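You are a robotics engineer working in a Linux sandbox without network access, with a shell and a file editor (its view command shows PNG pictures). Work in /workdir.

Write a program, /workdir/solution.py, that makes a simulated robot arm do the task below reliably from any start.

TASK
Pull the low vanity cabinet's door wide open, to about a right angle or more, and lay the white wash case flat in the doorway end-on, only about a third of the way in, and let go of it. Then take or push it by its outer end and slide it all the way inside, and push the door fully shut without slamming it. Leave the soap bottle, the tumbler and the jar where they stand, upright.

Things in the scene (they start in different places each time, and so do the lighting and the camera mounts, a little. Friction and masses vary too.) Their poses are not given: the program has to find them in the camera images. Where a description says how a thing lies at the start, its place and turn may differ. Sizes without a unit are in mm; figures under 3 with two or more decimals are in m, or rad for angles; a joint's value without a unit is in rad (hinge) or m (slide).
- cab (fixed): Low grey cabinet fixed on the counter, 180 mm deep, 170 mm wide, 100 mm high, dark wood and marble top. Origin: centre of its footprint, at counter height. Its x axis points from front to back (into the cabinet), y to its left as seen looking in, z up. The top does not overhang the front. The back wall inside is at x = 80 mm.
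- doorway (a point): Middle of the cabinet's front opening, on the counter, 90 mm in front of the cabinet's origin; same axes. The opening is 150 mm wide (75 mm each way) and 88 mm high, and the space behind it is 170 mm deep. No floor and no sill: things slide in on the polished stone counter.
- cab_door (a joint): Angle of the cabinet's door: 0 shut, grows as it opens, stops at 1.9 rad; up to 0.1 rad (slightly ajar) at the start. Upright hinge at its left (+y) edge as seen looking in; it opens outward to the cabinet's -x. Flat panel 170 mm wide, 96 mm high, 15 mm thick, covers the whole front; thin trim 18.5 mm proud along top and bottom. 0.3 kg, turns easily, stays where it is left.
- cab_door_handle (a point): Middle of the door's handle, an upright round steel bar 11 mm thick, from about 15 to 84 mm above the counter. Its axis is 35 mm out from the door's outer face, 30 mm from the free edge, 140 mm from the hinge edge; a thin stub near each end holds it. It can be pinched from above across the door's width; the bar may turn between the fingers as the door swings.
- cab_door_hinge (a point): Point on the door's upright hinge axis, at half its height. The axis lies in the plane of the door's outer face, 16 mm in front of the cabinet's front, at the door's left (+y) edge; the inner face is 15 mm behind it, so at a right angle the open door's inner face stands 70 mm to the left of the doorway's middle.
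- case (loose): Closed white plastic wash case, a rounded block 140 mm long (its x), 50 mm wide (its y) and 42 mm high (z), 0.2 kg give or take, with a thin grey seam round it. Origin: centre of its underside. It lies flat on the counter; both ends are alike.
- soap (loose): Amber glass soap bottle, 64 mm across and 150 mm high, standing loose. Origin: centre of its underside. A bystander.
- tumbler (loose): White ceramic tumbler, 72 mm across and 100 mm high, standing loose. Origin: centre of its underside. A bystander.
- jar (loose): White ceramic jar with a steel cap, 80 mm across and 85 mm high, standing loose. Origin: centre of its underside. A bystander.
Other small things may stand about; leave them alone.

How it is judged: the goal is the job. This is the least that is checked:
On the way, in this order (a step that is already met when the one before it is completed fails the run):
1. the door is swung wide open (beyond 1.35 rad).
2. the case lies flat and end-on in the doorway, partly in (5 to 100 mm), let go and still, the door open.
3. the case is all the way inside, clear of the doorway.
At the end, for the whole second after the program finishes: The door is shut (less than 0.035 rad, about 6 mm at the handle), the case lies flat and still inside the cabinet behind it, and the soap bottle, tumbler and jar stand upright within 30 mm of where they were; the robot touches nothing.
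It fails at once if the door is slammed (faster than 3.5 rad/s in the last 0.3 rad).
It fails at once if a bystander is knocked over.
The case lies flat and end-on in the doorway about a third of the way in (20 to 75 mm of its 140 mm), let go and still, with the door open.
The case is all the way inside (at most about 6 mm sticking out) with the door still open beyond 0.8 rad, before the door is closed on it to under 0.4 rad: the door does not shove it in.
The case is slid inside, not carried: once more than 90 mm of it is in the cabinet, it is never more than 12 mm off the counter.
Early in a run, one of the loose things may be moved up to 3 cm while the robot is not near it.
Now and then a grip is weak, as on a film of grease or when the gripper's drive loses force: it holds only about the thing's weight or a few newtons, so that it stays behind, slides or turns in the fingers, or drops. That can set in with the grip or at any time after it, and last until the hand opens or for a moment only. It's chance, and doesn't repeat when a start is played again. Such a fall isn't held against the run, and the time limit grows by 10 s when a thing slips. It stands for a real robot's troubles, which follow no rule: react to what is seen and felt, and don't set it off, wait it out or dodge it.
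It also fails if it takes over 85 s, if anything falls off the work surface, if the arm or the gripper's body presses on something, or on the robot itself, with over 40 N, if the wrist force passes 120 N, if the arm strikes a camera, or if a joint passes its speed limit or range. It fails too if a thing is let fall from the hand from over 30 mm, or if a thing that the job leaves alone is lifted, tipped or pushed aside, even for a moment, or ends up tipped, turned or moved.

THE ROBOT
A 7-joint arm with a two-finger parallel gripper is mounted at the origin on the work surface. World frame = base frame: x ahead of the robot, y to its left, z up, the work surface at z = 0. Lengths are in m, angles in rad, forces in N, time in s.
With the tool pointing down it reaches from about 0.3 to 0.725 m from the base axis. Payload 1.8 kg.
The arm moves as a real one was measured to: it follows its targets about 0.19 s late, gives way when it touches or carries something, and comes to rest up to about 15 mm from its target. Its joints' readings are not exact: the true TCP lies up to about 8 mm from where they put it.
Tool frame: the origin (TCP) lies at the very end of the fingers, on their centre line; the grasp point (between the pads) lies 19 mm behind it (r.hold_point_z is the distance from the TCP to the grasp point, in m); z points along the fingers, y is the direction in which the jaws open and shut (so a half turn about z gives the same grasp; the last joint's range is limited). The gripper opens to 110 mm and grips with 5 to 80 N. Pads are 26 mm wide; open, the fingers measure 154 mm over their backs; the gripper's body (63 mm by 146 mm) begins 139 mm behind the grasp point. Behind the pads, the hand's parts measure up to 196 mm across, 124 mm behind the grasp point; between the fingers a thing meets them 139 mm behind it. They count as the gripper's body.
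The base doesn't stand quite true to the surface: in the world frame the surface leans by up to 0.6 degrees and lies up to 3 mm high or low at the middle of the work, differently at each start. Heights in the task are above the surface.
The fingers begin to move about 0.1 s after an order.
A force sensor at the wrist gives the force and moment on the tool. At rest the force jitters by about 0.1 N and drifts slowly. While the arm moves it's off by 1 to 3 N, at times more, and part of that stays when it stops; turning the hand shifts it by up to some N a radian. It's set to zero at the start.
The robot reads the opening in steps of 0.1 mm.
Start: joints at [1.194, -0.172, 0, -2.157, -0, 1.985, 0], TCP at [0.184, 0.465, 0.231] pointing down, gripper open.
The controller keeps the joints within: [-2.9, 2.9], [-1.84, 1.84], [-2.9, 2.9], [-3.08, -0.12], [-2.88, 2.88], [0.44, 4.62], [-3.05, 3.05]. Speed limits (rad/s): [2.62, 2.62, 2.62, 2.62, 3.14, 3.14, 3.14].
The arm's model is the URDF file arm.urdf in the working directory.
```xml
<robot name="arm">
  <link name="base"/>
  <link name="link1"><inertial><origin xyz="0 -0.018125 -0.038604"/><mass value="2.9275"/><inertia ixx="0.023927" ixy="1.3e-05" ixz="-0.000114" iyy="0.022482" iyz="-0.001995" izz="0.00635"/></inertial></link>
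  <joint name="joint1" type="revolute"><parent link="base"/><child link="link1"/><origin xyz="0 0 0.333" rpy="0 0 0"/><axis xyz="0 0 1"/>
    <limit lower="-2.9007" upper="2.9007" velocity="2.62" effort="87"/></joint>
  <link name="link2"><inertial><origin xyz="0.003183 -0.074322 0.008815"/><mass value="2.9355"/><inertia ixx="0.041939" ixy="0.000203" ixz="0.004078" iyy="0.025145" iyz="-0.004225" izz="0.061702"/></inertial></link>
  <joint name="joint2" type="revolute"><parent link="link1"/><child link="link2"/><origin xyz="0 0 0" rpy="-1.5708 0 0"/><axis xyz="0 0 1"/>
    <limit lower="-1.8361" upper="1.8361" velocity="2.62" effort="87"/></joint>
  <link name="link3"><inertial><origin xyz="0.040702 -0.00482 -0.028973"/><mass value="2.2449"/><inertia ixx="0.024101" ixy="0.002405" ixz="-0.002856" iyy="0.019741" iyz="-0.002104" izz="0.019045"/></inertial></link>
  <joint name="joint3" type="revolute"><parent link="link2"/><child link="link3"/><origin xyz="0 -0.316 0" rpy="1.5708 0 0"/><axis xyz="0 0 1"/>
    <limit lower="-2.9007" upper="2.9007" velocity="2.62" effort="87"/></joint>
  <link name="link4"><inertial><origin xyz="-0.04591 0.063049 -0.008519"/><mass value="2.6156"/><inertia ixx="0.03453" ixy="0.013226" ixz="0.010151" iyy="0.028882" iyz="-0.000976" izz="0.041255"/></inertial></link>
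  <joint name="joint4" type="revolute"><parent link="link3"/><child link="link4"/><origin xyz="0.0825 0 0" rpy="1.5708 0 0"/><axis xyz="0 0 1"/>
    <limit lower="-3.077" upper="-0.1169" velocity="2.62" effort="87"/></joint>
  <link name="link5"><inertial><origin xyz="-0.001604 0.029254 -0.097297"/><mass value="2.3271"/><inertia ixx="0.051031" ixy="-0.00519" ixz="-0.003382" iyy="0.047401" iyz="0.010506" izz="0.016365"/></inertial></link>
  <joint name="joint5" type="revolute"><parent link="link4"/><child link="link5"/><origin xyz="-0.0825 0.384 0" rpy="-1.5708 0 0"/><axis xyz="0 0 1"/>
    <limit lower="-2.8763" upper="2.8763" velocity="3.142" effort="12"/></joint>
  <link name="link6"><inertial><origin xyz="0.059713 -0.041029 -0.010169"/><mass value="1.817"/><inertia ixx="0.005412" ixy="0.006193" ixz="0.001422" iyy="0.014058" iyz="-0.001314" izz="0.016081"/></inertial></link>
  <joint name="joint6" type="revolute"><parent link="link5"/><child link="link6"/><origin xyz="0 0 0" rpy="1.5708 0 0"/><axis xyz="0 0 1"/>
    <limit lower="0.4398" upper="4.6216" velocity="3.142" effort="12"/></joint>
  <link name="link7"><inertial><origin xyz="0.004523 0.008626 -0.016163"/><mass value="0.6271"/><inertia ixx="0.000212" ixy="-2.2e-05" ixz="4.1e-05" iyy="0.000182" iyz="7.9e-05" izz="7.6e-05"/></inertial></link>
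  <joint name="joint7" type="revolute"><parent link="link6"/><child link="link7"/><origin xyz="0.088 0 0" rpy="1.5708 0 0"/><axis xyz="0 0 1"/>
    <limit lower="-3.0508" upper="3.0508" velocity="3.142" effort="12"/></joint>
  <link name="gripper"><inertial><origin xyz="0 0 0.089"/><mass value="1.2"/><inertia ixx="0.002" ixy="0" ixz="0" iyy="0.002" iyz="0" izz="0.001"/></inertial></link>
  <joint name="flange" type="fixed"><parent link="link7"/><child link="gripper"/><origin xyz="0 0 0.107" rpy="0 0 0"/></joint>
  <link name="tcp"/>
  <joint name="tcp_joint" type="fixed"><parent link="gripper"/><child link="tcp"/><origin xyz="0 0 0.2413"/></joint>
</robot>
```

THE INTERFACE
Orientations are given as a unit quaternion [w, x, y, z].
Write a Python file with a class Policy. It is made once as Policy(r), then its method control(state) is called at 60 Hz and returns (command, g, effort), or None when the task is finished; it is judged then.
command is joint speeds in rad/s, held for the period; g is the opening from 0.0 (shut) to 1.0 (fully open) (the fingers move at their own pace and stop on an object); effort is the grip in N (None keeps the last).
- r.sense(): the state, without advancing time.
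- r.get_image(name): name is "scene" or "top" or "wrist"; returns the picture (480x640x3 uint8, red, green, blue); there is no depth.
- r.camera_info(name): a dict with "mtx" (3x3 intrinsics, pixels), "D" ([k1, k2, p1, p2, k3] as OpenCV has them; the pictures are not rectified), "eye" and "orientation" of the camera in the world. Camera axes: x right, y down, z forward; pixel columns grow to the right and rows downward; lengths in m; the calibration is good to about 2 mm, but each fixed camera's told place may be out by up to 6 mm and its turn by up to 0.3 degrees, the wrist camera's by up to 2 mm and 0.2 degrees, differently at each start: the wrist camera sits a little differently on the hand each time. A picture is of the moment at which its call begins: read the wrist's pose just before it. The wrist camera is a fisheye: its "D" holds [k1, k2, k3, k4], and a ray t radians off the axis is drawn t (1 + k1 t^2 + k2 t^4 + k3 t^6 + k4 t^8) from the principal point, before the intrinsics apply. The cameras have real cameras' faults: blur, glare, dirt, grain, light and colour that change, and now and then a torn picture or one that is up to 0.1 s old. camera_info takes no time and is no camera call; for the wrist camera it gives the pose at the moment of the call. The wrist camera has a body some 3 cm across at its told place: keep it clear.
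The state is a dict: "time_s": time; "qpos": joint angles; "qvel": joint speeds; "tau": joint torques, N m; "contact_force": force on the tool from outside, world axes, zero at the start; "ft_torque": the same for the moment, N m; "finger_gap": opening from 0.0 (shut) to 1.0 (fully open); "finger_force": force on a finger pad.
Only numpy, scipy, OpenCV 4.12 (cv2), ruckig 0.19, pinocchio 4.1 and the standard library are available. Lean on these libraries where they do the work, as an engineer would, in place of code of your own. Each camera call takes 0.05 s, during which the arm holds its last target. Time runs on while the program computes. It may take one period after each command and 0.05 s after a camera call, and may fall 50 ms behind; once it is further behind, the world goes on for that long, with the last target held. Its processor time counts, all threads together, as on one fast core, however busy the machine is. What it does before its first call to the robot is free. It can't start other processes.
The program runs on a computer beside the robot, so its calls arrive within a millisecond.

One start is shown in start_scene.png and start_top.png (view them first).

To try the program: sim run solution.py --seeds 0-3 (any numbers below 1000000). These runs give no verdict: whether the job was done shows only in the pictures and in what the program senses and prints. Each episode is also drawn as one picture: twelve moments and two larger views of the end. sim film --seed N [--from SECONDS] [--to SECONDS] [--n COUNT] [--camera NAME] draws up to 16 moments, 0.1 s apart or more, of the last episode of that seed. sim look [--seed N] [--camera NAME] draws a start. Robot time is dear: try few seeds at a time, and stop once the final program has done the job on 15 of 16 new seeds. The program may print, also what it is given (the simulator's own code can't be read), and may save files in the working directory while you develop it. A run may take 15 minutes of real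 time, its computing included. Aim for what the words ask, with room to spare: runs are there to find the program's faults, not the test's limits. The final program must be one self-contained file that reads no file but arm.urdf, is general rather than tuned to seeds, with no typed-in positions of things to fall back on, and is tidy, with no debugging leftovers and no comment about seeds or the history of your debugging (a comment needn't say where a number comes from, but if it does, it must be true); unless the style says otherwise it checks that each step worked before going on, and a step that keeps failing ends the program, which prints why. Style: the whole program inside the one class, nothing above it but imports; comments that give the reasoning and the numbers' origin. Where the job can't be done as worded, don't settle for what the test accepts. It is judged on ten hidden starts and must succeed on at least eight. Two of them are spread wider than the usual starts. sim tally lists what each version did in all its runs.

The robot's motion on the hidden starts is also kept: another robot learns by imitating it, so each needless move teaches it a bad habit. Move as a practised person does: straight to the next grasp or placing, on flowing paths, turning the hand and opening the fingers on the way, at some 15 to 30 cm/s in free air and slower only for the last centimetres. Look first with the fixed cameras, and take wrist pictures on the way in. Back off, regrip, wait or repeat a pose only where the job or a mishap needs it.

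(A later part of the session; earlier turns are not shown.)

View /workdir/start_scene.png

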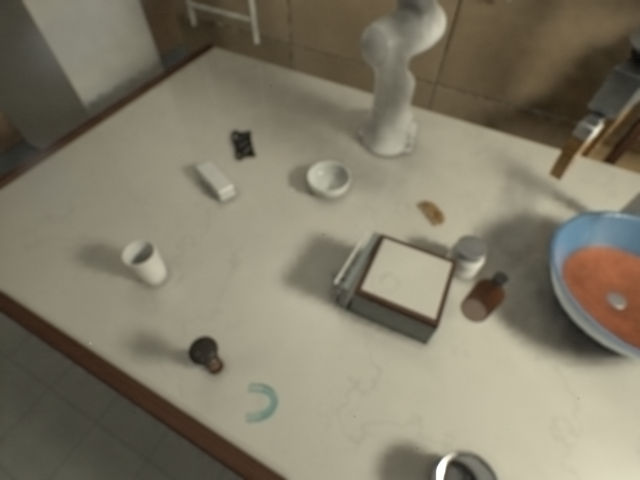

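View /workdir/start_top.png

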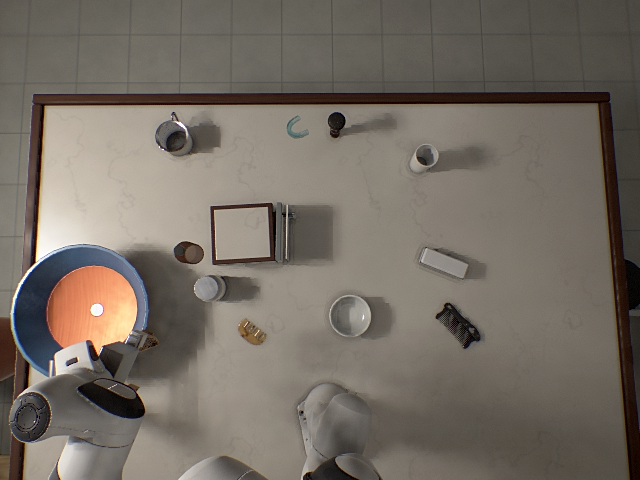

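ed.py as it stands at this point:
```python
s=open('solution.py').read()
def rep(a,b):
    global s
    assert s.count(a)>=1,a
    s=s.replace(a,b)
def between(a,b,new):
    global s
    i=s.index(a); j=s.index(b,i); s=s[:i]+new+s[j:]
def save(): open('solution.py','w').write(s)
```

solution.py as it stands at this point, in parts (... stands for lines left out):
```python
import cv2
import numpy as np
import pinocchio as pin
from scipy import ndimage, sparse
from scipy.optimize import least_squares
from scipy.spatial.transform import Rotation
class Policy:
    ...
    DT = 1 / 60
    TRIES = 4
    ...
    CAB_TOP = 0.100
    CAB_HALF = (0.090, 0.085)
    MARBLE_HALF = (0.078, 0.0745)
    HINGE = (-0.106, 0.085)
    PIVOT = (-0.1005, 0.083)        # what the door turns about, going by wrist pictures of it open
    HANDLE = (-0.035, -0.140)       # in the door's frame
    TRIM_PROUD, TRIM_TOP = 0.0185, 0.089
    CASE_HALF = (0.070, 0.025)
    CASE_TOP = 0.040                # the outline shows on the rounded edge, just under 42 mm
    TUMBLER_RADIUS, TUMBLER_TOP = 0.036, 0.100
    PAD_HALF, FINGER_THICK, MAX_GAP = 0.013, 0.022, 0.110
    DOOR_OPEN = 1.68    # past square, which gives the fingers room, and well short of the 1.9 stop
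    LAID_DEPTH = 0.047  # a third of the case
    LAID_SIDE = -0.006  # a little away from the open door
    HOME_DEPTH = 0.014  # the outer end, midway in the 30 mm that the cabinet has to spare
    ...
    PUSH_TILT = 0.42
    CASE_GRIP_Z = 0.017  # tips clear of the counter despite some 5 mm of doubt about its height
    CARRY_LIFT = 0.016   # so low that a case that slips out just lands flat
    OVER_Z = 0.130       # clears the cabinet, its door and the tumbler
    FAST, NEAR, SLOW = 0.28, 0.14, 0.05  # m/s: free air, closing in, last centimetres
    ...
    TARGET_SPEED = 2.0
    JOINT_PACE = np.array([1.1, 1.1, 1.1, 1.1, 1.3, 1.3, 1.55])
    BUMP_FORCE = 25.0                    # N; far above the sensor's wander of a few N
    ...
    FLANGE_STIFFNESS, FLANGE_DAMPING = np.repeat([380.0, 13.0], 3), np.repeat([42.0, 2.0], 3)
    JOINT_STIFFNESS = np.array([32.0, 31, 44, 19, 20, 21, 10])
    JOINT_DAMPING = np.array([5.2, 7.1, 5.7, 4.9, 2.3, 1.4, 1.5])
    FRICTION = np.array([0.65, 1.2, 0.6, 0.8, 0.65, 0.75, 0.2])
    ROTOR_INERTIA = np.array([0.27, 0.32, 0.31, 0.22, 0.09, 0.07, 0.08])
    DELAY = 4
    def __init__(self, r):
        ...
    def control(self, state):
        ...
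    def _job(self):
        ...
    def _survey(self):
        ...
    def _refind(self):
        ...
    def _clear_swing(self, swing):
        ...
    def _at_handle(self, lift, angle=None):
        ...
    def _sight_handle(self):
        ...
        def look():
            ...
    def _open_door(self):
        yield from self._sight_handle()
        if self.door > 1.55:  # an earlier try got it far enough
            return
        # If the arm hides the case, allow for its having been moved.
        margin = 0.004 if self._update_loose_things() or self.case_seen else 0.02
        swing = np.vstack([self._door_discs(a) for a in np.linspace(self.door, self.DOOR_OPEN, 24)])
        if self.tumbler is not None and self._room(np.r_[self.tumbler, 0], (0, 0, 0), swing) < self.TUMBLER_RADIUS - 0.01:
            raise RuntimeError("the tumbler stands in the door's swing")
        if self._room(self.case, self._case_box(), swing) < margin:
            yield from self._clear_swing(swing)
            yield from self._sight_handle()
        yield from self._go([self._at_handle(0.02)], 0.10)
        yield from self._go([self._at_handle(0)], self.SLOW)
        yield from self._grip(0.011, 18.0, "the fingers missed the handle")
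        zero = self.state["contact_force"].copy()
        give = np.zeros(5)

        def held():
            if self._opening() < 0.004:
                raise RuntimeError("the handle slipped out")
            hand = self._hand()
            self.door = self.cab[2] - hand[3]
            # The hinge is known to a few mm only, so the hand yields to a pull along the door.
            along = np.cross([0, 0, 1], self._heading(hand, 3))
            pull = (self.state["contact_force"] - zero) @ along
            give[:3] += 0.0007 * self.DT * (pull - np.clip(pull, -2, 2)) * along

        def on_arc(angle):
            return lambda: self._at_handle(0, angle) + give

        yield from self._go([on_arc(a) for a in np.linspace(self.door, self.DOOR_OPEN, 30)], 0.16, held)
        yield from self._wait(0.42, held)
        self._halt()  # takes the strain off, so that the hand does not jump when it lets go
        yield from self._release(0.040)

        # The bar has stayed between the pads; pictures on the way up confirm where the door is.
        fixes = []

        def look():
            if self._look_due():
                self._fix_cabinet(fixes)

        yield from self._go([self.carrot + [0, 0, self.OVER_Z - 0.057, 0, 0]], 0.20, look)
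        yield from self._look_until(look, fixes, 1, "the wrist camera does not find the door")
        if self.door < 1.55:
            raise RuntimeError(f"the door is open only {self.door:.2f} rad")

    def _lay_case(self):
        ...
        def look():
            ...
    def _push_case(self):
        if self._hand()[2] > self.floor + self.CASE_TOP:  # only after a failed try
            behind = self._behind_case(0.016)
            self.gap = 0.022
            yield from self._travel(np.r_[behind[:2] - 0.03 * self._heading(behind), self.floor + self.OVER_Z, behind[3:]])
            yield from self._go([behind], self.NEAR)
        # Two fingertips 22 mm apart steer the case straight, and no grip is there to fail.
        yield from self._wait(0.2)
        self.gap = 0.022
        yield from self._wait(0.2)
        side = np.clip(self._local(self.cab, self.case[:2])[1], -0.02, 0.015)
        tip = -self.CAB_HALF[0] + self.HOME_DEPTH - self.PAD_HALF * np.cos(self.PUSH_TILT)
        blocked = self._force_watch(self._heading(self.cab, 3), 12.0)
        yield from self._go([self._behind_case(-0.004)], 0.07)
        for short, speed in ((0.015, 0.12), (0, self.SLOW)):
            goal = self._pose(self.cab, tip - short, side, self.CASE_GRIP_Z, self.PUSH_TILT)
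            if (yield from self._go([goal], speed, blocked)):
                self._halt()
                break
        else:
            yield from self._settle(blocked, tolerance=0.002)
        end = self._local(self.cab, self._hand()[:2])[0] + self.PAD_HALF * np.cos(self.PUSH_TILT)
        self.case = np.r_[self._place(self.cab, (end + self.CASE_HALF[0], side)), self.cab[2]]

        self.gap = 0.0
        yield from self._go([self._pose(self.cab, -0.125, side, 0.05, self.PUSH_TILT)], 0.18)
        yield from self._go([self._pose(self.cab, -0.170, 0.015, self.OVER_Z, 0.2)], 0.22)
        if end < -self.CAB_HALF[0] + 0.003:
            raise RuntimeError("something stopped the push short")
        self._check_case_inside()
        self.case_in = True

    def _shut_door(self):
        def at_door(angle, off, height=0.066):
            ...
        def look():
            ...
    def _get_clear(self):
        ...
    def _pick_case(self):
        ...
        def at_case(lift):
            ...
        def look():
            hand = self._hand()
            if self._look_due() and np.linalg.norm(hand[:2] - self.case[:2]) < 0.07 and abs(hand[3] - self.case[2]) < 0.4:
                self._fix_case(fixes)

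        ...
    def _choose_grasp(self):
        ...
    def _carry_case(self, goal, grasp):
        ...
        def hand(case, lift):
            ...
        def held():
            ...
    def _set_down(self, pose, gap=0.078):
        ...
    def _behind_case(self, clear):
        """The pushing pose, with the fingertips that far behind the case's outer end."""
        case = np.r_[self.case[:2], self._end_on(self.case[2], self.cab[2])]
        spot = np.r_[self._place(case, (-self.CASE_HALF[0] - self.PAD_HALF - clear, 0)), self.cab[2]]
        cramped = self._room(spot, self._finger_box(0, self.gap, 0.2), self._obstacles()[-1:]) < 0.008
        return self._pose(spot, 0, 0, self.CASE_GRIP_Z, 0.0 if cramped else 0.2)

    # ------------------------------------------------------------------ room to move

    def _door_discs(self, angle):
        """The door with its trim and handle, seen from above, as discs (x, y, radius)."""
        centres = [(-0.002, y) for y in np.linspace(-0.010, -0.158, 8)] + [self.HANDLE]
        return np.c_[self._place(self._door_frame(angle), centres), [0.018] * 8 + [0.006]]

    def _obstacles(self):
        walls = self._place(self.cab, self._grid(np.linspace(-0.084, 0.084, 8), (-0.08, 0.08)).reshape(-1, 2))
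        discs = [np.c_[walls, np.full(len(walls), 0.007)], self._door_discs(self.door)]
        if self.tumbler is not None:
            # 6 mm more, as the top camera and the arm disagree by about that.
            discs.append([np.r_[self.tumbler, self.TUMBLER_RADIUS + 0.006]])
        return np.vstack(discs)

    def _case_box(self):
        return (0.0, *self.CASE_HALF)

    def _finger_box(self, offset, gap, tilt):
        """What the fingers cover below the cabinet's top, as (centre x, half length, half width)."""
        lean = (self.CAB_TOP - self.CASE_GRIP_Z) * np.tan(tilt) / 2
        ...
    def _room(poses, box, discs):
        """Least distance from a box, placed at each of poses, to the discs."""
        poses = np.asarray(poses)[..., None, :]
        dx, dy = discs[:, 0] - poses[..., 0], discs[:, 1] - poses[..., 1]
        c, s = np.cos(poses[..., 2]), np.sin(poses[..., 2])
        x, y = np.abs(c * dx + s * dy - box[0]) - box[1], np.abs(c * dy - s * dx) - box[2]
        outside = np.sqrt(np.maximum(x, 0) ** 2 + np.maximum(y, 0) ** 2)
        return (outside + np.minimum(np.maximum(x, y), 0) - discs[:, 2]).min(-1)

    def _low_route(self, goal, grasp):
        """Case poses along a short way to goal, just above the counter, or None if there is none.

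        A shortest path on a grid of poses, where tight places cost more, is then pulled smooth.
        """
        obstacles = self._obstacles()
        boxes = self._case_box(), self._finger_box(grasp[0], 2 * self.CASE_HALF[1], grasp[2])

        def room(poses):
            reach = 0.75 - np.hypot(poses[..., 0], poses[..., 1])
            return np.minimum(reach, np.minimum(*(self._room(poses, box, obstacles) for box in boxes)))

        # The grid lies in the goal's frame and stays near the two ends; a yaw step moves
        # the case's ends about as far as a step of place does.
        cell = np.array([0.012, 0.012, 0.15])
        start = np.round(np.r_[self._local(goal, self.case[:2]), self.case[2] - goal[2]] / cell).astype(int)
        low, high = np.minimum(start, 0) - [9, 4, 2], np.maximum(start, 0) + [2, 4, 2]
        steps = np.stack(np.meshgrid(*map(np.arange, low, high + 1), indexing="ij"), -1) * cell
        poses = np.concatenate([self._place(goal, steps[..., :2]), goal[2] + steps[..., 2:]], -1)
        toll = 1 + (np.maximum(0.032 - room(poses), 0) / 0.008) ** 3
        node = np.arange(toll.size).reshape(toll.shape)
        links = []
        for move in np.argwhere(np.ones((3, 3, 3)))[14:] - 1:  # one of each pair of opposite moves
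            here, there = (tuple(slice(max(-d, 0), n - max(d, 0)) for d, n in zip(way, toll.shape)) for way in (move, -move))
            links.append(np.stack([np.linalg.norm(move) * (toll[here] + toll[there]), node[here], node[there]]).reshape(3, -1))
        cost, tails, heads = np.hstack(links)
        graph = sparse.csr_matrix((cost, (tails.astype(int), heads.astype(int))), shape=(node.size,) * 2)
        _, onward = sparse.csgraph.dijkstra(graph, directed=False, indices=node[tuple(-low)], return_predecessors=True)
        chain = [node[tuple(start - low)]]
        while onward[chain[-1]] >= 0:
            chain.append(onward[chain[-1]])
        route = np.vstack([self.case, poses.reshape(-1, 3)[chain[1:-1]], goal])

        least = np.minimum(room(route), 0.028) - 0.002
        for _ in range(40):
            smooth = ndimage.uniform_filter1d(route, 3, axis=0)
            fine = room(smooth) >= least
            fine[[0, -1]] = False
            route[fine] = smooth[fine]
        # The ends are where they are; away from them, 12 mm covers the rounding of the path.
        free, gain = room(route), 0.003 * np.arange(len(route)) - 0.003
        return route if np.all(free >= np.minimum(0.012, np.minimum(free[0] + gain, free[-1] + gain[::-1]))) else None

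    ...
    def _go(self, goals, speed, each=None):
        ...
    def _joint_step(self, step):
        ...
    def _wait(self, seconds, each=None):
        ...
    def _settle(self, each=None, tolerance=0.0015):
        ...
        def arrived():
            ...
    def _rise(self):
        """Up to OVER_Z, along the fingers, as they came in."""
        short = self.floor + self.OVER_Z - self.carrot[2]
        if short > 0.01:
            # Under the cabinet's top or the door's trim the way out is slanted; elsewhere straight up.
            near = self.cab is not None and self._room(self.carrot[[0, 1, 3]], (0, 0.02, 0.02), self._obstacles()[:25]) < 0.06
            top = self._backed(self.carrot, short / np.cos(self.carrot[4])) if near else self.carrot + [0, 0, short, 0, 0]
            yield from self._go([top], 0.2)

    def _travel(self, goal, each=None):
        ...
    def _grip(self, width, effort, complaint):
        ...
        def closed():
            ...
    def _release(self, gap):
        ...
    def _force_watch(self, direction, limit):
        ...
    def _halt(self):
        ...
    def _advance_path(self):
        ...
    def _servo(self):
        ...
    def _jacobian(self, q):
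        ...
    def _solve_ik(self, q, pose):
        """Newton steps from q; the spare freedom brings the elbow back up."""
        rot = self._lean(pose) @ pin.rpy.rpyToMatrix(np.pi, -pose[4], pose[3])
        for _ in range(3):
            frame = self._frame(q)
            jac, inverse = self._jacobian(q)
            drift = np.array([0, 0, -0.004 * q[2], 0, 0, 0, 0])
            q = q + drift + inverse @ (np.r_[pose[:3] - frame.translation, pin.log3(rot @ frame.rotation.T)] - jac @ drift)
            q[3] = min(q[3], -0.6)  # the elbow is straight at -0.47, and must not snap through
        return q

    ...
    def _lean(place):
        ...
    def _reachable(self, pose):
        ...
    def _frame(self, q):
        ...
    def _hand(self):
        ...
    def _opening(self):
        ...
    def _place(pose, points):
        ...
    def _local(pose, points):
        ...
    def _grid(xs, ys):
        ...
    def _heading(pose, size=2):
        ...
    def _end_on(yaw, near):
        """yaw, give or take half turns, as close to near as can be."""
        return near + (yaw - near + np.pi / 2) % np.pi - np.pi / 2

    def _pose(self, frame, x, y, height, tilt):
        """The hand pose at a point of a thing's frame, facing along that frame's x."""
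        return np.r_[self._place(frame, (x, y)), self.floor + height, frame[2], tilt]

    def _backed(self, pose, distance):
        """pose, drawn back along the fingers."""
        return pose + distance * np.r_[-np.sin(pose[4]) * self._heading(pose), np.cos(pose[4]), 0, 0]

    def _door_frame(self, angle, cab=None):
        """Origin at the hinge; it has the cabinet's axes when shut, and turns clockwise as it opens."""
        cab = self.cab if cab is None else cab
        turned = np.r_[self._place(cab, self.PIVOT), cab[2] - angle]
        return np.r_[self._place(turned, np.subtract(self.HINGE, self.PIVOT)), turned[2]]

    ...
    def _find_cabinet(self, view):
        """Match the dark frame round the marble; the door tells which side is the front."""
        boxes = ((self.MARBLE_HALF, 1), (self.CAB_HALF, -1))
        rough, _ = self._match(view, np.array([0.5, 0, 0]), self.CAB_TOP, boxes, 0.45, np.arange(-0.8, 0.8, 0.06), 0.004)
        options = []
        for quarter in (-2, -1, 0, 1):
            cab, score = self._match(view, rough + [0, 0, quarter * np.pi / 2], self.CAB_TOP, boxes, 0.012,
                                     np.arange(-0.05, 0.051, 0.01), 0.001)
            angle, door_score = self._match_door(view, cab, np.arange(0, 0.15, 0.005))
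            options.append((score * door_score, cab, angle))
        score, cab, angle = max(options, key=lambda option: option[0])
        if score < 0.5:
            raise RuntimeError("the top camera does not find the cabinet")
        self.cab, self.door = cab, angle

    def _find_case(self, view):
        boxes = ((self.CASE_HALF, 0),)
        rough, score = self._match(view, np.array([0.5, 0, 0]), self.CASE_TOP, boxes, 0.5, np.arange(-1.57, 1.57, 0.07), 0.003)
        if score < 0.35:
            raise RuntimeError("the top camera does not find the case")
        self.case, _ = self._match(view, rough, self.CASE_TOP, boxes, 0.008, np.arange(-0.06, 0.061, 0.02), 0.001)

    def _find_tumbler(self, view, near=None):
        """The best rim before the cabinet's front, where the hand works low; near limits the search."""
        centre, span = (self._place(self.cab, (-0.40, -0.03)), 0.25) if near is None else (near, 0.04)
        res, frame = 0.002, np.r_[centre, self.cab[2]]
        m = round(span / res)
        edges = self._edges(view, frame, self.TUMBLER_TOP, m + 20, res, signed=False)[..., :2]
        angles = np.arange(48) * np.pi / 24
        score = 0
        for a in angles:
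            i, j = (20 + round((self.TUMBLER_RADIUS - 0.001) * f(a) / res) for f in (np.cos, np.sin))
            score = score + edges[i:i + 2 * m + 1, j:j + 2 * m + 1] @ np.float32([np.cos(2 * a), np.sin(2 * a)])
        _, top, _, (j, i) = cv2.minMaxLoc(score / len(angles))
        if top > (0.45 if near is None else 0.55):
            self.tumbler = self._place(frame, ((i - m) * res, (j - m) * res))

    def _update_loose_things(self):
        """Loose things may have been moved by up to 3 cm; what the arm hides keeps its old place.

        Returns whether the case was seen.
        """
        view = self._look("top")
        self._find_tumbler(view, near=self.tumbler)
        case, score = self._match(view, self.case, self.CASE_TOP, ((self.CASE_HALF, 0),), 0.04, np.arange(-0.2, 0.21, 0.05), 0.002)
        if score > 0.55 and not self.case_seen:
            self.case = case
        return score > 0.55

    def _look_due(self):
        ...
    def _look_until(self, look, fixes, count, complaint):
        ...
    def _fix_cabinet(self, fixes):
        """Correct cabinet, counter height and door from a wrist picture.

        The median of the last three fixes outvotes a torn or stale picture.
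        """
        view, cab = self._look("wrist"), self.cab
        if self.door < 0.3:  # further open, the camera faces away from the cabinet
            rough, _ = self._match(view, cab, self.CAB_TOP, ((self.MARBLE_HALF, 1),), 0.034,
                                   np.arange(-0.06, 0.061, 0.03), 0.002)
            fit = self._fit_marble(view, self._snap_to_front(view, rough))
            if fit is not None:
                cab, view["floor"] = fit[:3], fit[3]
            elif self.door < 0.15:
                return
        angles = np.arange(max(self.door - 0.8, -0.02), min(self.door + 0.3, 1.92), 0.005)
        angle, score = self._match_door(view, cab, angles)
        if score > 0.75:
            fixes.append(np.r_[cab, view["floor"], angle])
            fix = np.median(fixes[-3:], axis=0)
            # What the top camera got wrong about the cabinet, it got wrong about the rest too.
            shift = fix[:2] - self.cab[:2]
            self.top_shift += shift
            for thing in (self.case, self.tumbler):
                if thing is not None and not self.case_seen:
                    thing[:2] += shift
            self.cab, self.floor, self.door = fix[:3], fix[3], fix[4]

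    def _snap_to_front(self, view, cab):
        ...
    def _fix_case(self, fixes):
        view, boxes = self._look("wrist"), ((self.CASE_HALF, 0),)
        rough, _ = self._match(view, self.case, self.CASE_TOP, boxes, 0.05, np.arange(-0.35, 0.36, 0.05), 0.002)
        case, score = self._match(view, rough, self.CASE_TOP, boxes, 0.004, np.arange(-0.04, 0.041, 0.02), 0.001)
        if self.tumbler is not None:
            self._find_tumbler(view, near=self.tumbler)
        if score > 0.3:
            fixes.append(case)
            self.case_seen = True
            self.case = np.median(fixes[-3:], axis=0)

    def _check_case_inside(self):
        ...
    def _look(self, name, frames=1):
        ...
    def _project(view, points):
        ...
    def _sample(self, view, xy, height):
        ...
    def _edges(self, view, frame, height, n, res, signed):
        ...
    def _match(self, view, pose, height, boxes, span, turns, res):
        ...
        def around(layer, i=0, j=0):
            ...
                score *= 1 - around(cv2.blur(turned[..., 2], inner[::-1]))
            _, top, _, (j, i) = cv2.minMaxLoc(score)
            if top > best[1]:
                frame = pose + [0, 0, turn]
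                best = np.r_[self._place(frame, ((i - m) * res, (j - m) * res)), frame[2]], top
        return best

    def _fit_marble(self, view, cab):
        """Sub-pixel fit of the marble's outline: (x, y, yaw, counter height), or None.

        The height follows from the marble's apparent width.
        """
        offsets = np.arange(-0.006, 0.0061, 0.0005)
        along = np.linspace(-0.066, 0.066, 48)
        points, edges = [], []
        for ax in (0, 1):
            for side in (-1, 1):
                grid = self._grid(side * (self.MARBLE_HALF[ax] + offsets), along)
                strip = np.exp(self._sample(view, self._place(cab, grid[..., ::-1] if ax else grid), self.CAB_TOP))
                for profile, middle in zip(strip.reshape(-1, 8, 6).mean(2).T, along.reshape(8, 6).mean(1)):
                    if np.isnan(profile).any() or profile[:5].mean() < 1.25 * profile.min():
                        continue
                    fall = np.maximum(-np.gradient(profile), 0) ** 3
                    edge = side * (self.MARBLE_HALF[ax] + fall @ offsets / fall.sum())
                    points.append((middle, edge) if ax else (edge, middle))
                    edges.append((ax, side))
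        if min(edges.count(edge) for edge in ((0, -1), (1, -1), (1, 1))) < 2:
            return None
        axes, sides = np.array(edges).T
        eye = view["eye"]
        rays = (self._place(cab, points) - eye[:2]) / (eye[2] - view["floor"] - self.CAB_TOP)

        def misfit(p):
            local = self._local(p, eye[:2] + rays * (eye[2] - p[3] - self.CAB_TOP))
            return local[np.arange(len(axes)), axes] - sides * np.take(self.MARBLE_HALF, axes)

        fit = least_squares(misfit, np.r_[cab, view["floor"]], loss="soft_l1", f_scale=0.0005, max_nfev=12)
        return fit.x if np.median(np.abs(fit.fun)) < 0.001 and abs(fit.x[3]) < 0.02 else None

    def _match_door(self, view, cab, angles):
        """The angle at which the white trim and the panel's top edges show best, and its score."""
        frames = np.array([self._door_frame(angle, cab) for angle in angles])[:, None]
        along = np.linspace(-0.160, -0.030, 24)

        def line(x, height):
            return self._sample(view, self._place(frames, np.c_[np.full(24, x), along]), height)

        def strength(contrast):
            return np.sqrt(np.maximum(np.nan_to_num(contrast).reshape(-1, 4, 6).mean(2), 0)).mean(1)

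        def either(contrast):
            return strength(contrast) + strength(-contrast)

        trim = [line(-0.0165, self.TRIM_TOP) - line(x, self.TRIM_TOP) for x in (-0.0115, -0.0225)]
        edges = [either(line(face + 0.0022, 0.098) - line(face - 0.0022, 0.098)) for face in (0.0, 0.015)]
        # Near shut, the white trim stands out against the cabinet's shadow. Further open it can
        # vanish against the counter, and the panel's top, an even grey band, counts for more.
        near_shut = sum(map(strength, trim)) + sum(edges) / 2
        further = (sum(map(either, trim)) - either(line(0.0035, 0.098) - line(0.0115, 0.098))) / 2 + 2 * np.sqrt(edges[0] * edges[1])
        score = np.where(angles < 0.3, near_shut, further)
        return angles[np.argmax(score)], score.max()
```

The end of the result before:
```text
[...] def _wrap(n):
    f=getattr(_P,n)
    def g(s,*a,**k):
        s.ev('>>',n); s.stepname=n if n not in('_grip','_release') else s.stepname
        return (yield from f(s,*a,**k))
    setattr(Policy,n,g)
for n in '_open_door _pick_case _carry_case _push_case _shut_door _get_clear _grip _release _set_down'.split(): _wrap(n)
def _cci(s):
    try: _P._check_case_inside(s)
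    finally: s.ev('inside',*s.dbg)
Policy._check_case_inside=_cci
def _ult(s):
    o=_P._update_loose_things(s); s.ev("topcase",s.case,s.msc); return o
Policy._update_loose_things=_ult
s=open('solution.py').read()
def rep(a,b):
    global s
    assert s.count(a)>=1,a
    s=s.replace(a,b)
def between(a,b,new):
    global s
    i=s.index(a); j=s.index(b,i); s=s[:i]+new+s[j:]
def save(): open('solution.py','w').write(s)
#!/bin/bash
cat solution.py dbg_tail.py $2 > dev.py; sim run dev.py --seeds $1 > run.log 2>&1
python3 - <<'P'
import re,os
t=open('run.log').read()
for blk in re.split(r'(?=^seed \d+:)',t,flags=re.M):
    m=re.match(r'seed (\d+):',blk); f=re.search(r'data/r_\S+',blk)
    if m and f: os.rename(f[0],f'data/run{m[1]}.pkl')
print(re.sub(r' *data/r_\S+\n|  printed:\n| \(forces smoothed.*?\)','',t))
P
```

```bash
cd /workdir && cp solution.py data/sol_before_tidy.py && sed -n 262,272p solution.py && cat > e9.py <<'E'
from ed import *
import ed
rep("""        yield from self._go([self._at_handle(0.02)], 0.10)
""","""        # Any last correction is made above the door's top.
        yield from self._go([self._at_handle(0.05), self._at_handle(0.02)], 0.10)
""")
between("    def _obstacles(self):","    def _case_box(self):",'''    def _cabinet_discs(self):
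        """The two side walls and the door."""
        walls = self._place(self.cab, self._grid(np.linspace(-0.084, 0.084, 8), (-0.08, 0.08)).reshape(-1, 2))
        return np.vstack([np.c_[walls, np.full(len(walls), 0.007)], self._door_discs(self.door)])

    def _tumbler_discs(self):
        """One disc or none; 6 mm larger, as the top camera and the arm disagree by about that."""
        if self.tumbler is None:
            return np.empty((0, 3))
        return np.r_[self.tumbler, self.TUMBLER_RADIUS + 0.006][None]

    def _obstacles(self):
        """What stands where the hand works low; soap and jar are passed over at a safe height."""
        return np.vstack([self._cabinet_discs(), self._tumbler_discs()])

''')
rep("self._obstacles()[-1:]) < 0.008","self._tumbler_discs()) < 0.008")
rep("""            near = self.cab is not None and self._room(self.carrot[[0, 1, 3]], (0, 0.02, 0.02), self._obstacles()[:25]) < 0.06
            top = self._backed(self.carrot, short / np.cos(self.carrot[4])) if near else self.carrot + [0, 0, short, 0, 0]
            yield from self._go([top], 0.2)
""","""            top = self.carrot + [0, 0, short, 0, 0]
            if self._room(self.carrot[[0, 1, 3]], (0, 0.02, 0.02), self._cabinet_discs()) < 0.06:
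                top[:2] -= short * np.tan(self.carrot[4]) * self._heading(self.carrot)
            yield from self._go([top], 0.2)
""")
between("    def _backed(self","    def _door_frame(","")
rep("""- discs[:, 2]).min(-1)""","""- discs[:, 2]).min(-1, initial=np.inf)""")
rep("""        if self.tumbler is not None and self._room(np.r_[self.tumbler, 0], (0, 0, 0), swing) < self.TUMBLER_RADIUS - 0.01:
            raise RuntimeError("the tumbler stands in the door's swing")
""","""        for x, y, _ in self._tumbler_discs():
            # The door's discs are generous, so 10 mm of overlap is allowed.
            if self._room((x, y, 0), (0, 0, 0), swing) < self.TUMBLER_RADIUS - 0.01:
                raise RuntimeError("the tumbler stands in the door's swing")
""")
rep("""        self._find_tumbler(view, near=self.tumbler)
        case, score = self._match(view, self.case, self.CASE_TOP, ((self.CASE_HALF, 0),), 0.04, np.arange(-0.2, 0.21, 0.05), 0.002)
""","""        self._fix_tumbler(view)
        case, score = self._match(view, self.case, self.CASE_TOP, ((self.CASE_HALF, 0),), 0.04,
                                  np.arange(-0.2, 0.21, 0.05), 0.002)
""")
rep("""        if self.tumbler is not None:
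            self._find_tumbler(view, near=self.tumbler)
        if score > 0.3:
""","""        self._fix_tumbler(view)
        if score > 0.3:  # bare counter scores about 0.17
""")
between("    def _find_tumbler(self","    def _update_loose_things",'''    def _find_tumbler(self, view):
        """The best rim before the cabinet's front, where the hand works low; there may be none."""
        place, score = self._match_rim(view, self._place(self.cab, (-0.42, -0.03)), 0.28)
        if score > 0.45:  # the tumbler's rim scored 0.59 or more in trial pictures
            self.tumbler = place

    def _fix_tumbler(self, view):
        """Follow the tumbler if it has been moved; stricter, since the arm is in the picture."""
        if self.tumbler is not None:
            place, score = self._match_rim(view, self.tumbler, 0.04)
            if score > 0.55:
                self.tumbler = place

''')
rep("    def _fit_marble(self, view, cab):",'''    def _match_rim(self, view, centre, span):
        """Best place, within span of centre, of a circle like the tumbler's rim, and its score."""
        res, frame = 0.002, np.r_[centre, self.cab[2]]
        m = round(span / res)
        edges = self._edges(view, frame, self.TUMBLER_TOP, m + 20, res, signed=False)[..., :2]
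        angles = np.arange(48) * np.pi / 24
        score = 0
        for a in angles:
            i, j = (20 + round((self.TUMBLER_RADIUS - 0.001) * f(a) / res) for f in (np.cos, np.sin))
            score = score + edges[i:i + 2 * m + 1, j:j + 2 * m + 1] @ np.float32([np.cos(2 * a), np.sin(2 * a)])
        _, top, _, (j, i) = cv2.minMaxLoc(score / len(angles))
        return self._place(frame, ((i - m) * res, (j - m) * res)), top

    def _fit_marble(self, view, cab):''')
rep("""        if score < 0.5:
""","""        if score < 0.5:  # the cabinet scored over 1 in trial pictures
""")
rep("""        if score < 0.35:
""","""        if score < 0.35:  # the case scored over 0.6 in trial pictures
""")
rep("""        if score > 0.75:
""","""        if score > 0.75:  # the door scored about 0.9 or more in trial pictures
""")
save()
E
python3 e9.py; awk 'length>120{print FILENAME": "FNR": "length}' solution.py; grep -n "_backed" solution.py; cat tv.py | head -40; cat wide.py | head -80
```

```text
        side = np.clip(self._local(self.cab, self.case[:2])[1], -0.02, 0.015)
        tip = -self.CAB_HALF[0] + self.HOME_DEPTH - self.PAD_HALF * np.cos(self.PUSH_TILT)
        blocked = self._force_watch(self._heading(self.cab, 3), 12.0)
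        yield from self._go([self._behind_case(-0.004)], 0.07)
        for short, speed in ((0.015, 0.12), (0, self.SLOW)):
            goal = self._pose(self.cab, tip - short, side, self.CASE_GRIP_Z, self.PUSH_TILT)
            if (yield from self._go([goal], speed, blocked)):
                self._halt()
                break
        else:
            yield from self._settle(blocked, tolerance=0.002)
solution.py: 259: 123
solution.py: 344: 122
solution.py: 483: 125
solution.py: 484: 127
solution.py: 643: 123
solution.py: 719: 121
solution.py: 733: 127
solution.py: 1022: 133
from util import *
from solution import Policy
np.set_printoptions(precision=3,suppress=True,linewidth=200)
class R:
    hold_point_z=.0189
    def __init__(s,d): s.d=d; s.k=0
    def sense(s): return s.d['state']
    def camera_info(s,n): return s.d[n+'_info']
    def get_image(s,n): s.k+=1; return s.d[n][s.k%2]
res=pickle.load(open('data/res.pkl','rb'))
for i in range(24):
    P=Policy(R(load(i))); v=P._look('top',2); P._find_cabinet(v); P._find_case(v); P._find_tumbler(v)
    a=(np.array([.5,0,0]),.04,((P.CASE_HALF,0),),.5,np.arange(-1.57,1.57,.07),.003)
    s=P._match(v,*a)[1]
    u=proj(v,np.r_[P.case[:2],.04]).astype(int); cv2.circle(v['grey'],tuple(u.tolist()),32,np.nan,-1)
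    p2,s2=P._match(v,*a)
    sw=np.vstack([P._door_discs(a) for a in np.arange(P.door,1.68,.08)])
    print(i,P.cab,P.case,'%.2f %.2f'%(s,s2),p2,P.tumbler,P._local(P.cab,P.tumbler),'swing %.3f tumb %.3f'%(P._room(P.case,P._case_box(),sw),P._room(np.r_[P.tumbler,0],(0,0,0),sw)-.036))
from tune import *
import sys,io,contextlib
class RR(R):
    gap=.11; F=np.zeros(3)
    def sense(s): return dict(R.sense(s),finger_gap=s.gap/.11,finger_force=0.)
class W(Policy):
    def _look(s,*a,**k): s.last_look=s.state['time_s']
    def _find_cabinet(s,v): s.cab,s.door=s.T[0].copy(),.05
    def _find_case(s,v): s.case=s.T[1].copy()
    def _find_tumbler(s,v,near=None): s.tumbler=s.T[2].copy()
    def _update_loose_things(s): return True
    def _fix_cabinet(s,f): s._look(); f.append(0)
    def _fix_case(s,f): s._look(); f.append(0)
    def _check_case_inside(s): pass
    def _match_door(s,*a): return s.door,1
    def _grip(s,w,*a): s.r.w=w-.002; yield from Policy._grip(s,w,*a)
    def _release(s,g): s.r.w=0; yield from Policy._release(s,g)
    def _low_route(s,*a): o=Policy._low_route(s,*a); s.routes+='H' if o is None else 'L'; return o
def one(seed):
    g=np.random.default_rng(seed); r=RR(x,2); r.w=0; P=W(r); P.routes=''
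    while 1:
        cab=g.uniform([.47,.03,1.2],[.70,.31,1.95]); case=g.uniform([.36,-.42,.3],[.64,-.15,2.8]); tum=g.uniform([.63,-.37],[.77,-.17])
        P.cab=cab; P.door=.05; P.tumbler=tum
        sw=np.vstack([P._door_discs(a) for a in np.linspace(0,1.9,20)])
        if P._room(case,P._case_box(),P._obstacles())>.015 and P._room(np.r_[tum,0],(0,0,0),sw)>.045 and np.hypot(*P._at_handle(0)[:2])<.76 and np.hypot(*case[:2])<.73: break
    P.T=cab,case,tum; Q=[];E=0;C=1;B=1; out=io.StringIO()
    with contextlib.redirect_stdout(out):
      while (o:=P.control(r.sense())) is not None:
        r.step(o[0]); r.gap+=np.clip(max(o[1]*.11,r.w)-r.gap,-.005,.005); Q.append(r.p.q); h=P._hand()
        E=max(E,np.linalg.norm(P._frame(P.past[0]).translation-P._frame(r.p.q).translation))
        if h[2]<.105:
            lean=(.1-h[2])*np.tan(h[4])/2; box=(-lean,.013+abs(lean),r.gap/2+.003+.2*max(.1-h[2],0))
            c=P._room(h[[0,1,3]],box,np.array([[*tum,.036]]))
            if c<C: C=c; B=(round(r.t,1),h.round(2).tolist(),P._local(cab,h[:2]).round(3).tolist(),P._local(cab,tum).round(3).tolist())
            if P.holding and h[2]<.11: C=min(C,P._room(P.case,P._case_box(),np.array([[*tum,.036]])))
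    Q=np.array(Q)
    return '%d t%.0f %s err%.0f tum%.0f q4[%.2f %.2f] q7[%.2f %.2f] q6 %.2f'%(seed,r.t,P.routes,E*1000,C*1000,Q[:,3].min(),Q[:,3].max(),Q[:,6].min(),Q[:,6].max(),Q[:,5].max())+' '+str(cab.round(2).tolist())+str(case.round(2).tolist())+(str(B) if C<.012 else '')+' '+out.getvalue().replace('Done: the case is inside and the door is shut.','').replace('\n','|')[:150]
if __name__=='__main__':
    from multiprocessing import Pool
    for l in Pool(4).map(one,range(int(sys.argv[1]))):
        w=l.split()
        if int(w[3][3:])>10 or int(w[4][3:])<14 or len(l.split(']')[-1])>3 or 'H' in w[2] or float(w[8][:-1])>1: print(l)
```

```bash
cd /workdir && cat > e10.py <<'E'
from ed import *
rep("""            yield from self._travel(np.r_[behind[:2] - 0.03 * self._heading(behind), self.floor + self.OVER_Z, behind[3:]])
""","""            above = np.r_[behind[:2] - 0.03 * self._heading(behind), self.floor + self.OVER_Z, behind[3:]]
            yield from self._travel(above)
""")
rep("""            if self._look_due() and np.linalg.norm(hand[:2] - self.case[:2]) < 0.07 and abs(hand[3] - self.case[2]) < 0.4:
""","""            in_view = np.linalg.norm(hand[:2] - self.case[:2]) < 0.07 and abs(hand[3] - self.case[2]) < 0.4
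            if self._look_due() and in_view:
""")
rep("""            here, there = (tuple(slice(max(-d, 0), n - max(d, 0)) for d, n in zip(way, toll.shape)) for way in (move, -move))
            links.append(np.stack([np.linalg.norm(move) * (toll[here] + toll[there]), node[here], node[there]]).reshape(3, -1))
""","""            here, there = (tuple(slice(max(-d, 0), n - max(d, 0)) for d, n in zip(way, toll.shape))
                           for way in (move, -move))
            cost = np.linalg.norm(move) * (toll[here] + toll[there])
            links.append(np.stack([cost, node[here], node[there]]).reshape(3, -1))
""")
rep("""            q = q + drift + inverse @ (np.r_[pose[:3] - frame.translation, pin.log3(rot @ frame.rotation.T)] - jac @ drift)
""","""            error = np.r_[pose[:3] - frame.translation, pin.log3(rot @ frame.rotation.T)]
            q = q + drift + inverse @ (error - jac @ drift)
""")
rep("""        rough, _ = self._match(view, np.array([0.5, 0, 0]), self.CAB_TOP, boxes, 0.45, np.arange(-0.8, 0.8, 0.06), 0.004)
""","""        rough, _ = self._match(view, self.MID_REACH, self.CAB_TOP, boxes, 0.45, np.arange(-0.8, 0.8, 0.06), 0.004)
""")
rep("""        rough, score = self._match(view, np.array([0.5, 0, 0]), self.CASE_TOP, boxes, 0.5, np.arange(-1.57, 1.57, 0.07), 0.003)
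""","""        rough, score = self._match(view, self.MID_REACH, self.CASE_TOP, boxes, 0.5, np.arange(-1.57, 1.57, 0.07), 0.003)
""")
rep("""    TRIES = 4
""","""    TRIES = 4
    MID_REACH = np.array([0.5, 0, 0])  # the first searches spread from here over all that is within reach
""")
rep("""        further = (sum(map(either, trim)) - either(line(0.0035, 0.098) - line(0.0115, 0.098))) / 2 + 2 * np.sqrt(edges[0] * edges[1])
""","""        uneven = either(line(0.0035, 0.098) - line(0.0115, 0.098))
        further = (sum(map(either, trim)) - uneven) / 2 + 2 * np.sqrt(edges[0] * edges[1])
""")
save()
E
python3 e10.py; awk 'length>120{print FILENAME": "FNR": "length}' solution.py
python3 - <<'P'
t=open('dbg_tail.py').read()
i=t.index('def _cci'); j=t.index('def _ult')
open('dbg_tail.py','w').write(t[:i]+t[j:])
P
python3 tv.py | cut -c1-170; python3 wide.py 60
```

```text
0 [0.674 0.193 1.401] [ 0.524 -0.185 -1.32 ] 0.90 0.45 [ 0.737 -0.326 -1.5  ] [ 0.716 -0.214] [-0.394 -0.11 ] swing 0.050 tumb 0.141
1 [0.602 0.129 1.831] [ 0.501 -0.325  1.09 ] 0.70 0.40 [ 0.649 -0.308  0.46 ] [ 0.744 -0.27 ] [-0.422 -0.034] swing 0.106 tumb 0.132
2 [0.651 0.245 1.441] [ 0.527 -0.308  0.81 ] 0.97 0.38 [ 0.572  0.075 -1.57 ] [ 0.747 -0.284] [-0.512 -0.164] swing 0.223 tumb 0.270
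3 [0.64  0.12  1.671] [ 0.488 -0.261  1.44 ] 0.79 0.42 [ 0.725 -0.321 -1.57 ] [ 0.722 -0.218] [-0.344 -0.048] swing 0.051 tumb 0.066
4 [0.572 0.185 1.431] [ 0.484 -0.17  -1.24 ] 0.86 0.53 [ 0.749 -0.333 -1.57 ] [ 0.75  -0.216] [-0.372 -0.232] swing 0.018 tumb 0.206
5 [0.555 0.09  1.521] [ 0.385 -0.224  0.65 ] 0.97 0.47 [ 0.65  -0.315  1.09 ] [ 0.701 -0.236] [-0.318 -0.162] swing -0.001 tumb 0.118
6 [0.573 0.142 1.571] [ 0.521 -0.393 -1.47 ] 0.61 0.36 [ 0.032 -0.03   0.95 ] [ 0.725 -0.24 ] [-0.382 -0.152] swing 0.192 tumb 0.157
7 [0.624 0.216 1.491] [ 0.534 -0.275 -1.22 ] 0.86 0.39 [-0.143 -0.038  0.95 ] [ 0.727 -0.3  ] [-0.506 -0.144] swing 0.149 tumb 0.255
8 [0.595 0.251 1.751] [ 0.463 -0.354  0.76 ] 0.92 0.44 [0.099 0.523 1.51 ] [ 0.659 -0.256] [-0.51   0.028] swing 0.253 tumb 0.203
9 [0.639 0.229 1.751] [ 0.605 -0.259  0.95 ] 0.94 0.42 [ 0.829 -0.113  1.37 ] [ 0.737 -0.196] [-0.436 -0.02 ] swing 0.133 tumb 0.141
10 [0.604 0.191 1.471] [ 0.413 -0.347  1.16 ] 0.93 0.45 [-0.18  -0.041  0.88 ] [ 0.696 -0.248] [-0.428 -0.136] swing 0.210 tumb 0.184
11 [0.485 0.274 1.411] [ 0.482 -0.299 -0.94 ] 0.87 0.45 [ 0.021  0.038 -0.66 ] [ 0.671 -0.322] [-0.558 -0.278] swing 0.248 tumb 0.373
12 [0.667 0.155 1.471] [ 0.507 -0.2   -1.17 ] 0.87 0.49 [ 0.652 -0.332  0.81 ] [ 0.726 -0.257] [-0.404 -0.1  ] swing 0.037 tumb 0.144
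13 [0.551 0.151 1.511] [ 0.445 -0.279 -1.06 ] 0.95 0.37 [ 0.04  0.03 -0.8 ] [ 0.669 -0.217] [-0.36 -0.14] swing 0.089 tumb 0.132
14 [0.55  0.058 1.791] [ 0.392 -0.367  1.25 ] 0.95 0.38 [ 0.546 -0.109  0.04 ] [ 0.737 -0.252] [-0.344 -0.114] swing 0.097 tumb 0.103
15 [0.565 0.285 1.431] [ 0.524 -0.321  1.32 ] 0.78 0.44 [ 0.516  0.136 -0.38 ] [ 0.7  -0.35] [-0.61  -0.222] swing 0.272 tumb 0.384
16 [0.659 0.187 1.561] [ 0.411 -0.211  0.69 ] 0.89 0.44 [ 0.53   0.171 -1.57 ] [ 0.731 -0.214] [-0.4   -0.076] swing 0.114 tumb 0.129
17 [0.645 0.088 1.571] [ 0.456 -0.391  1.42 ] 0.88 0.38 [ 0.797  0.06  -1.36 ] [ 0.733 -0.234] [-0.322 -0.088] swing 0.149 tumb 0.070
18 [0.635 0.216 1.431] [ 0.419 -0.321  1.18 ] 0.82 0.41 [-0.048 -0.079 -0.45 ] [ 0.694 -0.261] [-0.464 -0.124] swing 0.220 tumb 0.208
19 [0.647 0.237 1.431] [ 0.521 -0.17   1.14 ] 0.96 0.46 [-0.056 -0.028 -0.45 ] [ 0.741 -0.247] [-0.466 -0.16 ] swing 0.071 tumb 0.229
20 [0.515 0.143 1.641] [ 0.396 -0.272  1.41 ] 0.77 0.39 [-0.174 -0.086  0.95 ] [ 0.709 -0.355] [-0.51  -0.158] swing 0.069 tumb 0.265
21 [0.637 0.209 1.431] [ 0.591 -0.333 -1.38 ] 0.80 0.43 [-0.067 -0.018 -0.52 ] [ 0.73  -0.212] [-0.404 -0.15 ] swing 0.212 tumb 0.172
22 [0.585 0.055 1.691] [ 0.532 -0.192  0.81 ] 0.89 0.38 [ 0.025 -0.054  1.09 ] [ 0.713 -0.284] [-0.352 -0.086] swing -0.042 tumb 0.093
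23 [0.66  0.276 1.451] [ 0.603 -0.277 -1.13 ] 0.88 0.53 [ 0.234 -0.385  0.74 ] [ 0.728 -0.278] [-0.542 -0.134] swing 0.217 tumb 0.282
9 t22 H err6 tum26 q4[-2.29 -1.22] q7[-2.97 0.00] q6 2.37 [0.67, 0.11, 1.65][0.58, -0.23, 2.59] |
14 t21 H err6 tum43 q4[-2.27 -1.22] q7[-2.25 0.00] q6 2.36 [0.66, 0.13, 1.73][0.6, -0.25, 1.67] |
17 t22 H err6 tum42 q4[-2.31 -1.27] q7[-2.18 0.00] q6 2.38 [0.66, 0.08, 1.62][0.46, -0.36, 1.26] |
31 t21 H err8 tum68 q4[-2.37 -1.18] q7[-2.13 0.00] q6 2.66 [0.68, 0.05, 1.7][0.49, -0.24, 0.4] |
42 t22 H err6 tum85 q4[-2.25 -1.21] q7[-2.14 0.00] q6 2.62 [0.65, 0.15, 1.84][0.56, -0.39, 2.74] |
46 t26 LL err7 tum9 q4[-2.35 -1.36] q7[-2.06 0.00] q6 2.66 [0.68, 0.05, 1.4][0.53, -0.17, 0.51](18.9, [0.65, -0.15, 0.02, 1.4, 0.02], [-0.201, -0.006], [-0.256, -0.083]) |
56 t28 LH err8 tum40 q4[-2.31 -1.10] q7[-2.58 0.00] q6 2.40 [0.64, 0.03, 1.94][0.56, -0.27, 0.89] |
57 t22 H err7 tum92 q4[-2.26 -1.33] q7[-2.15 0.00] q6 2.51 [0.63, 0.16, 1.83][0.46, -0.31, 0.69] |
```

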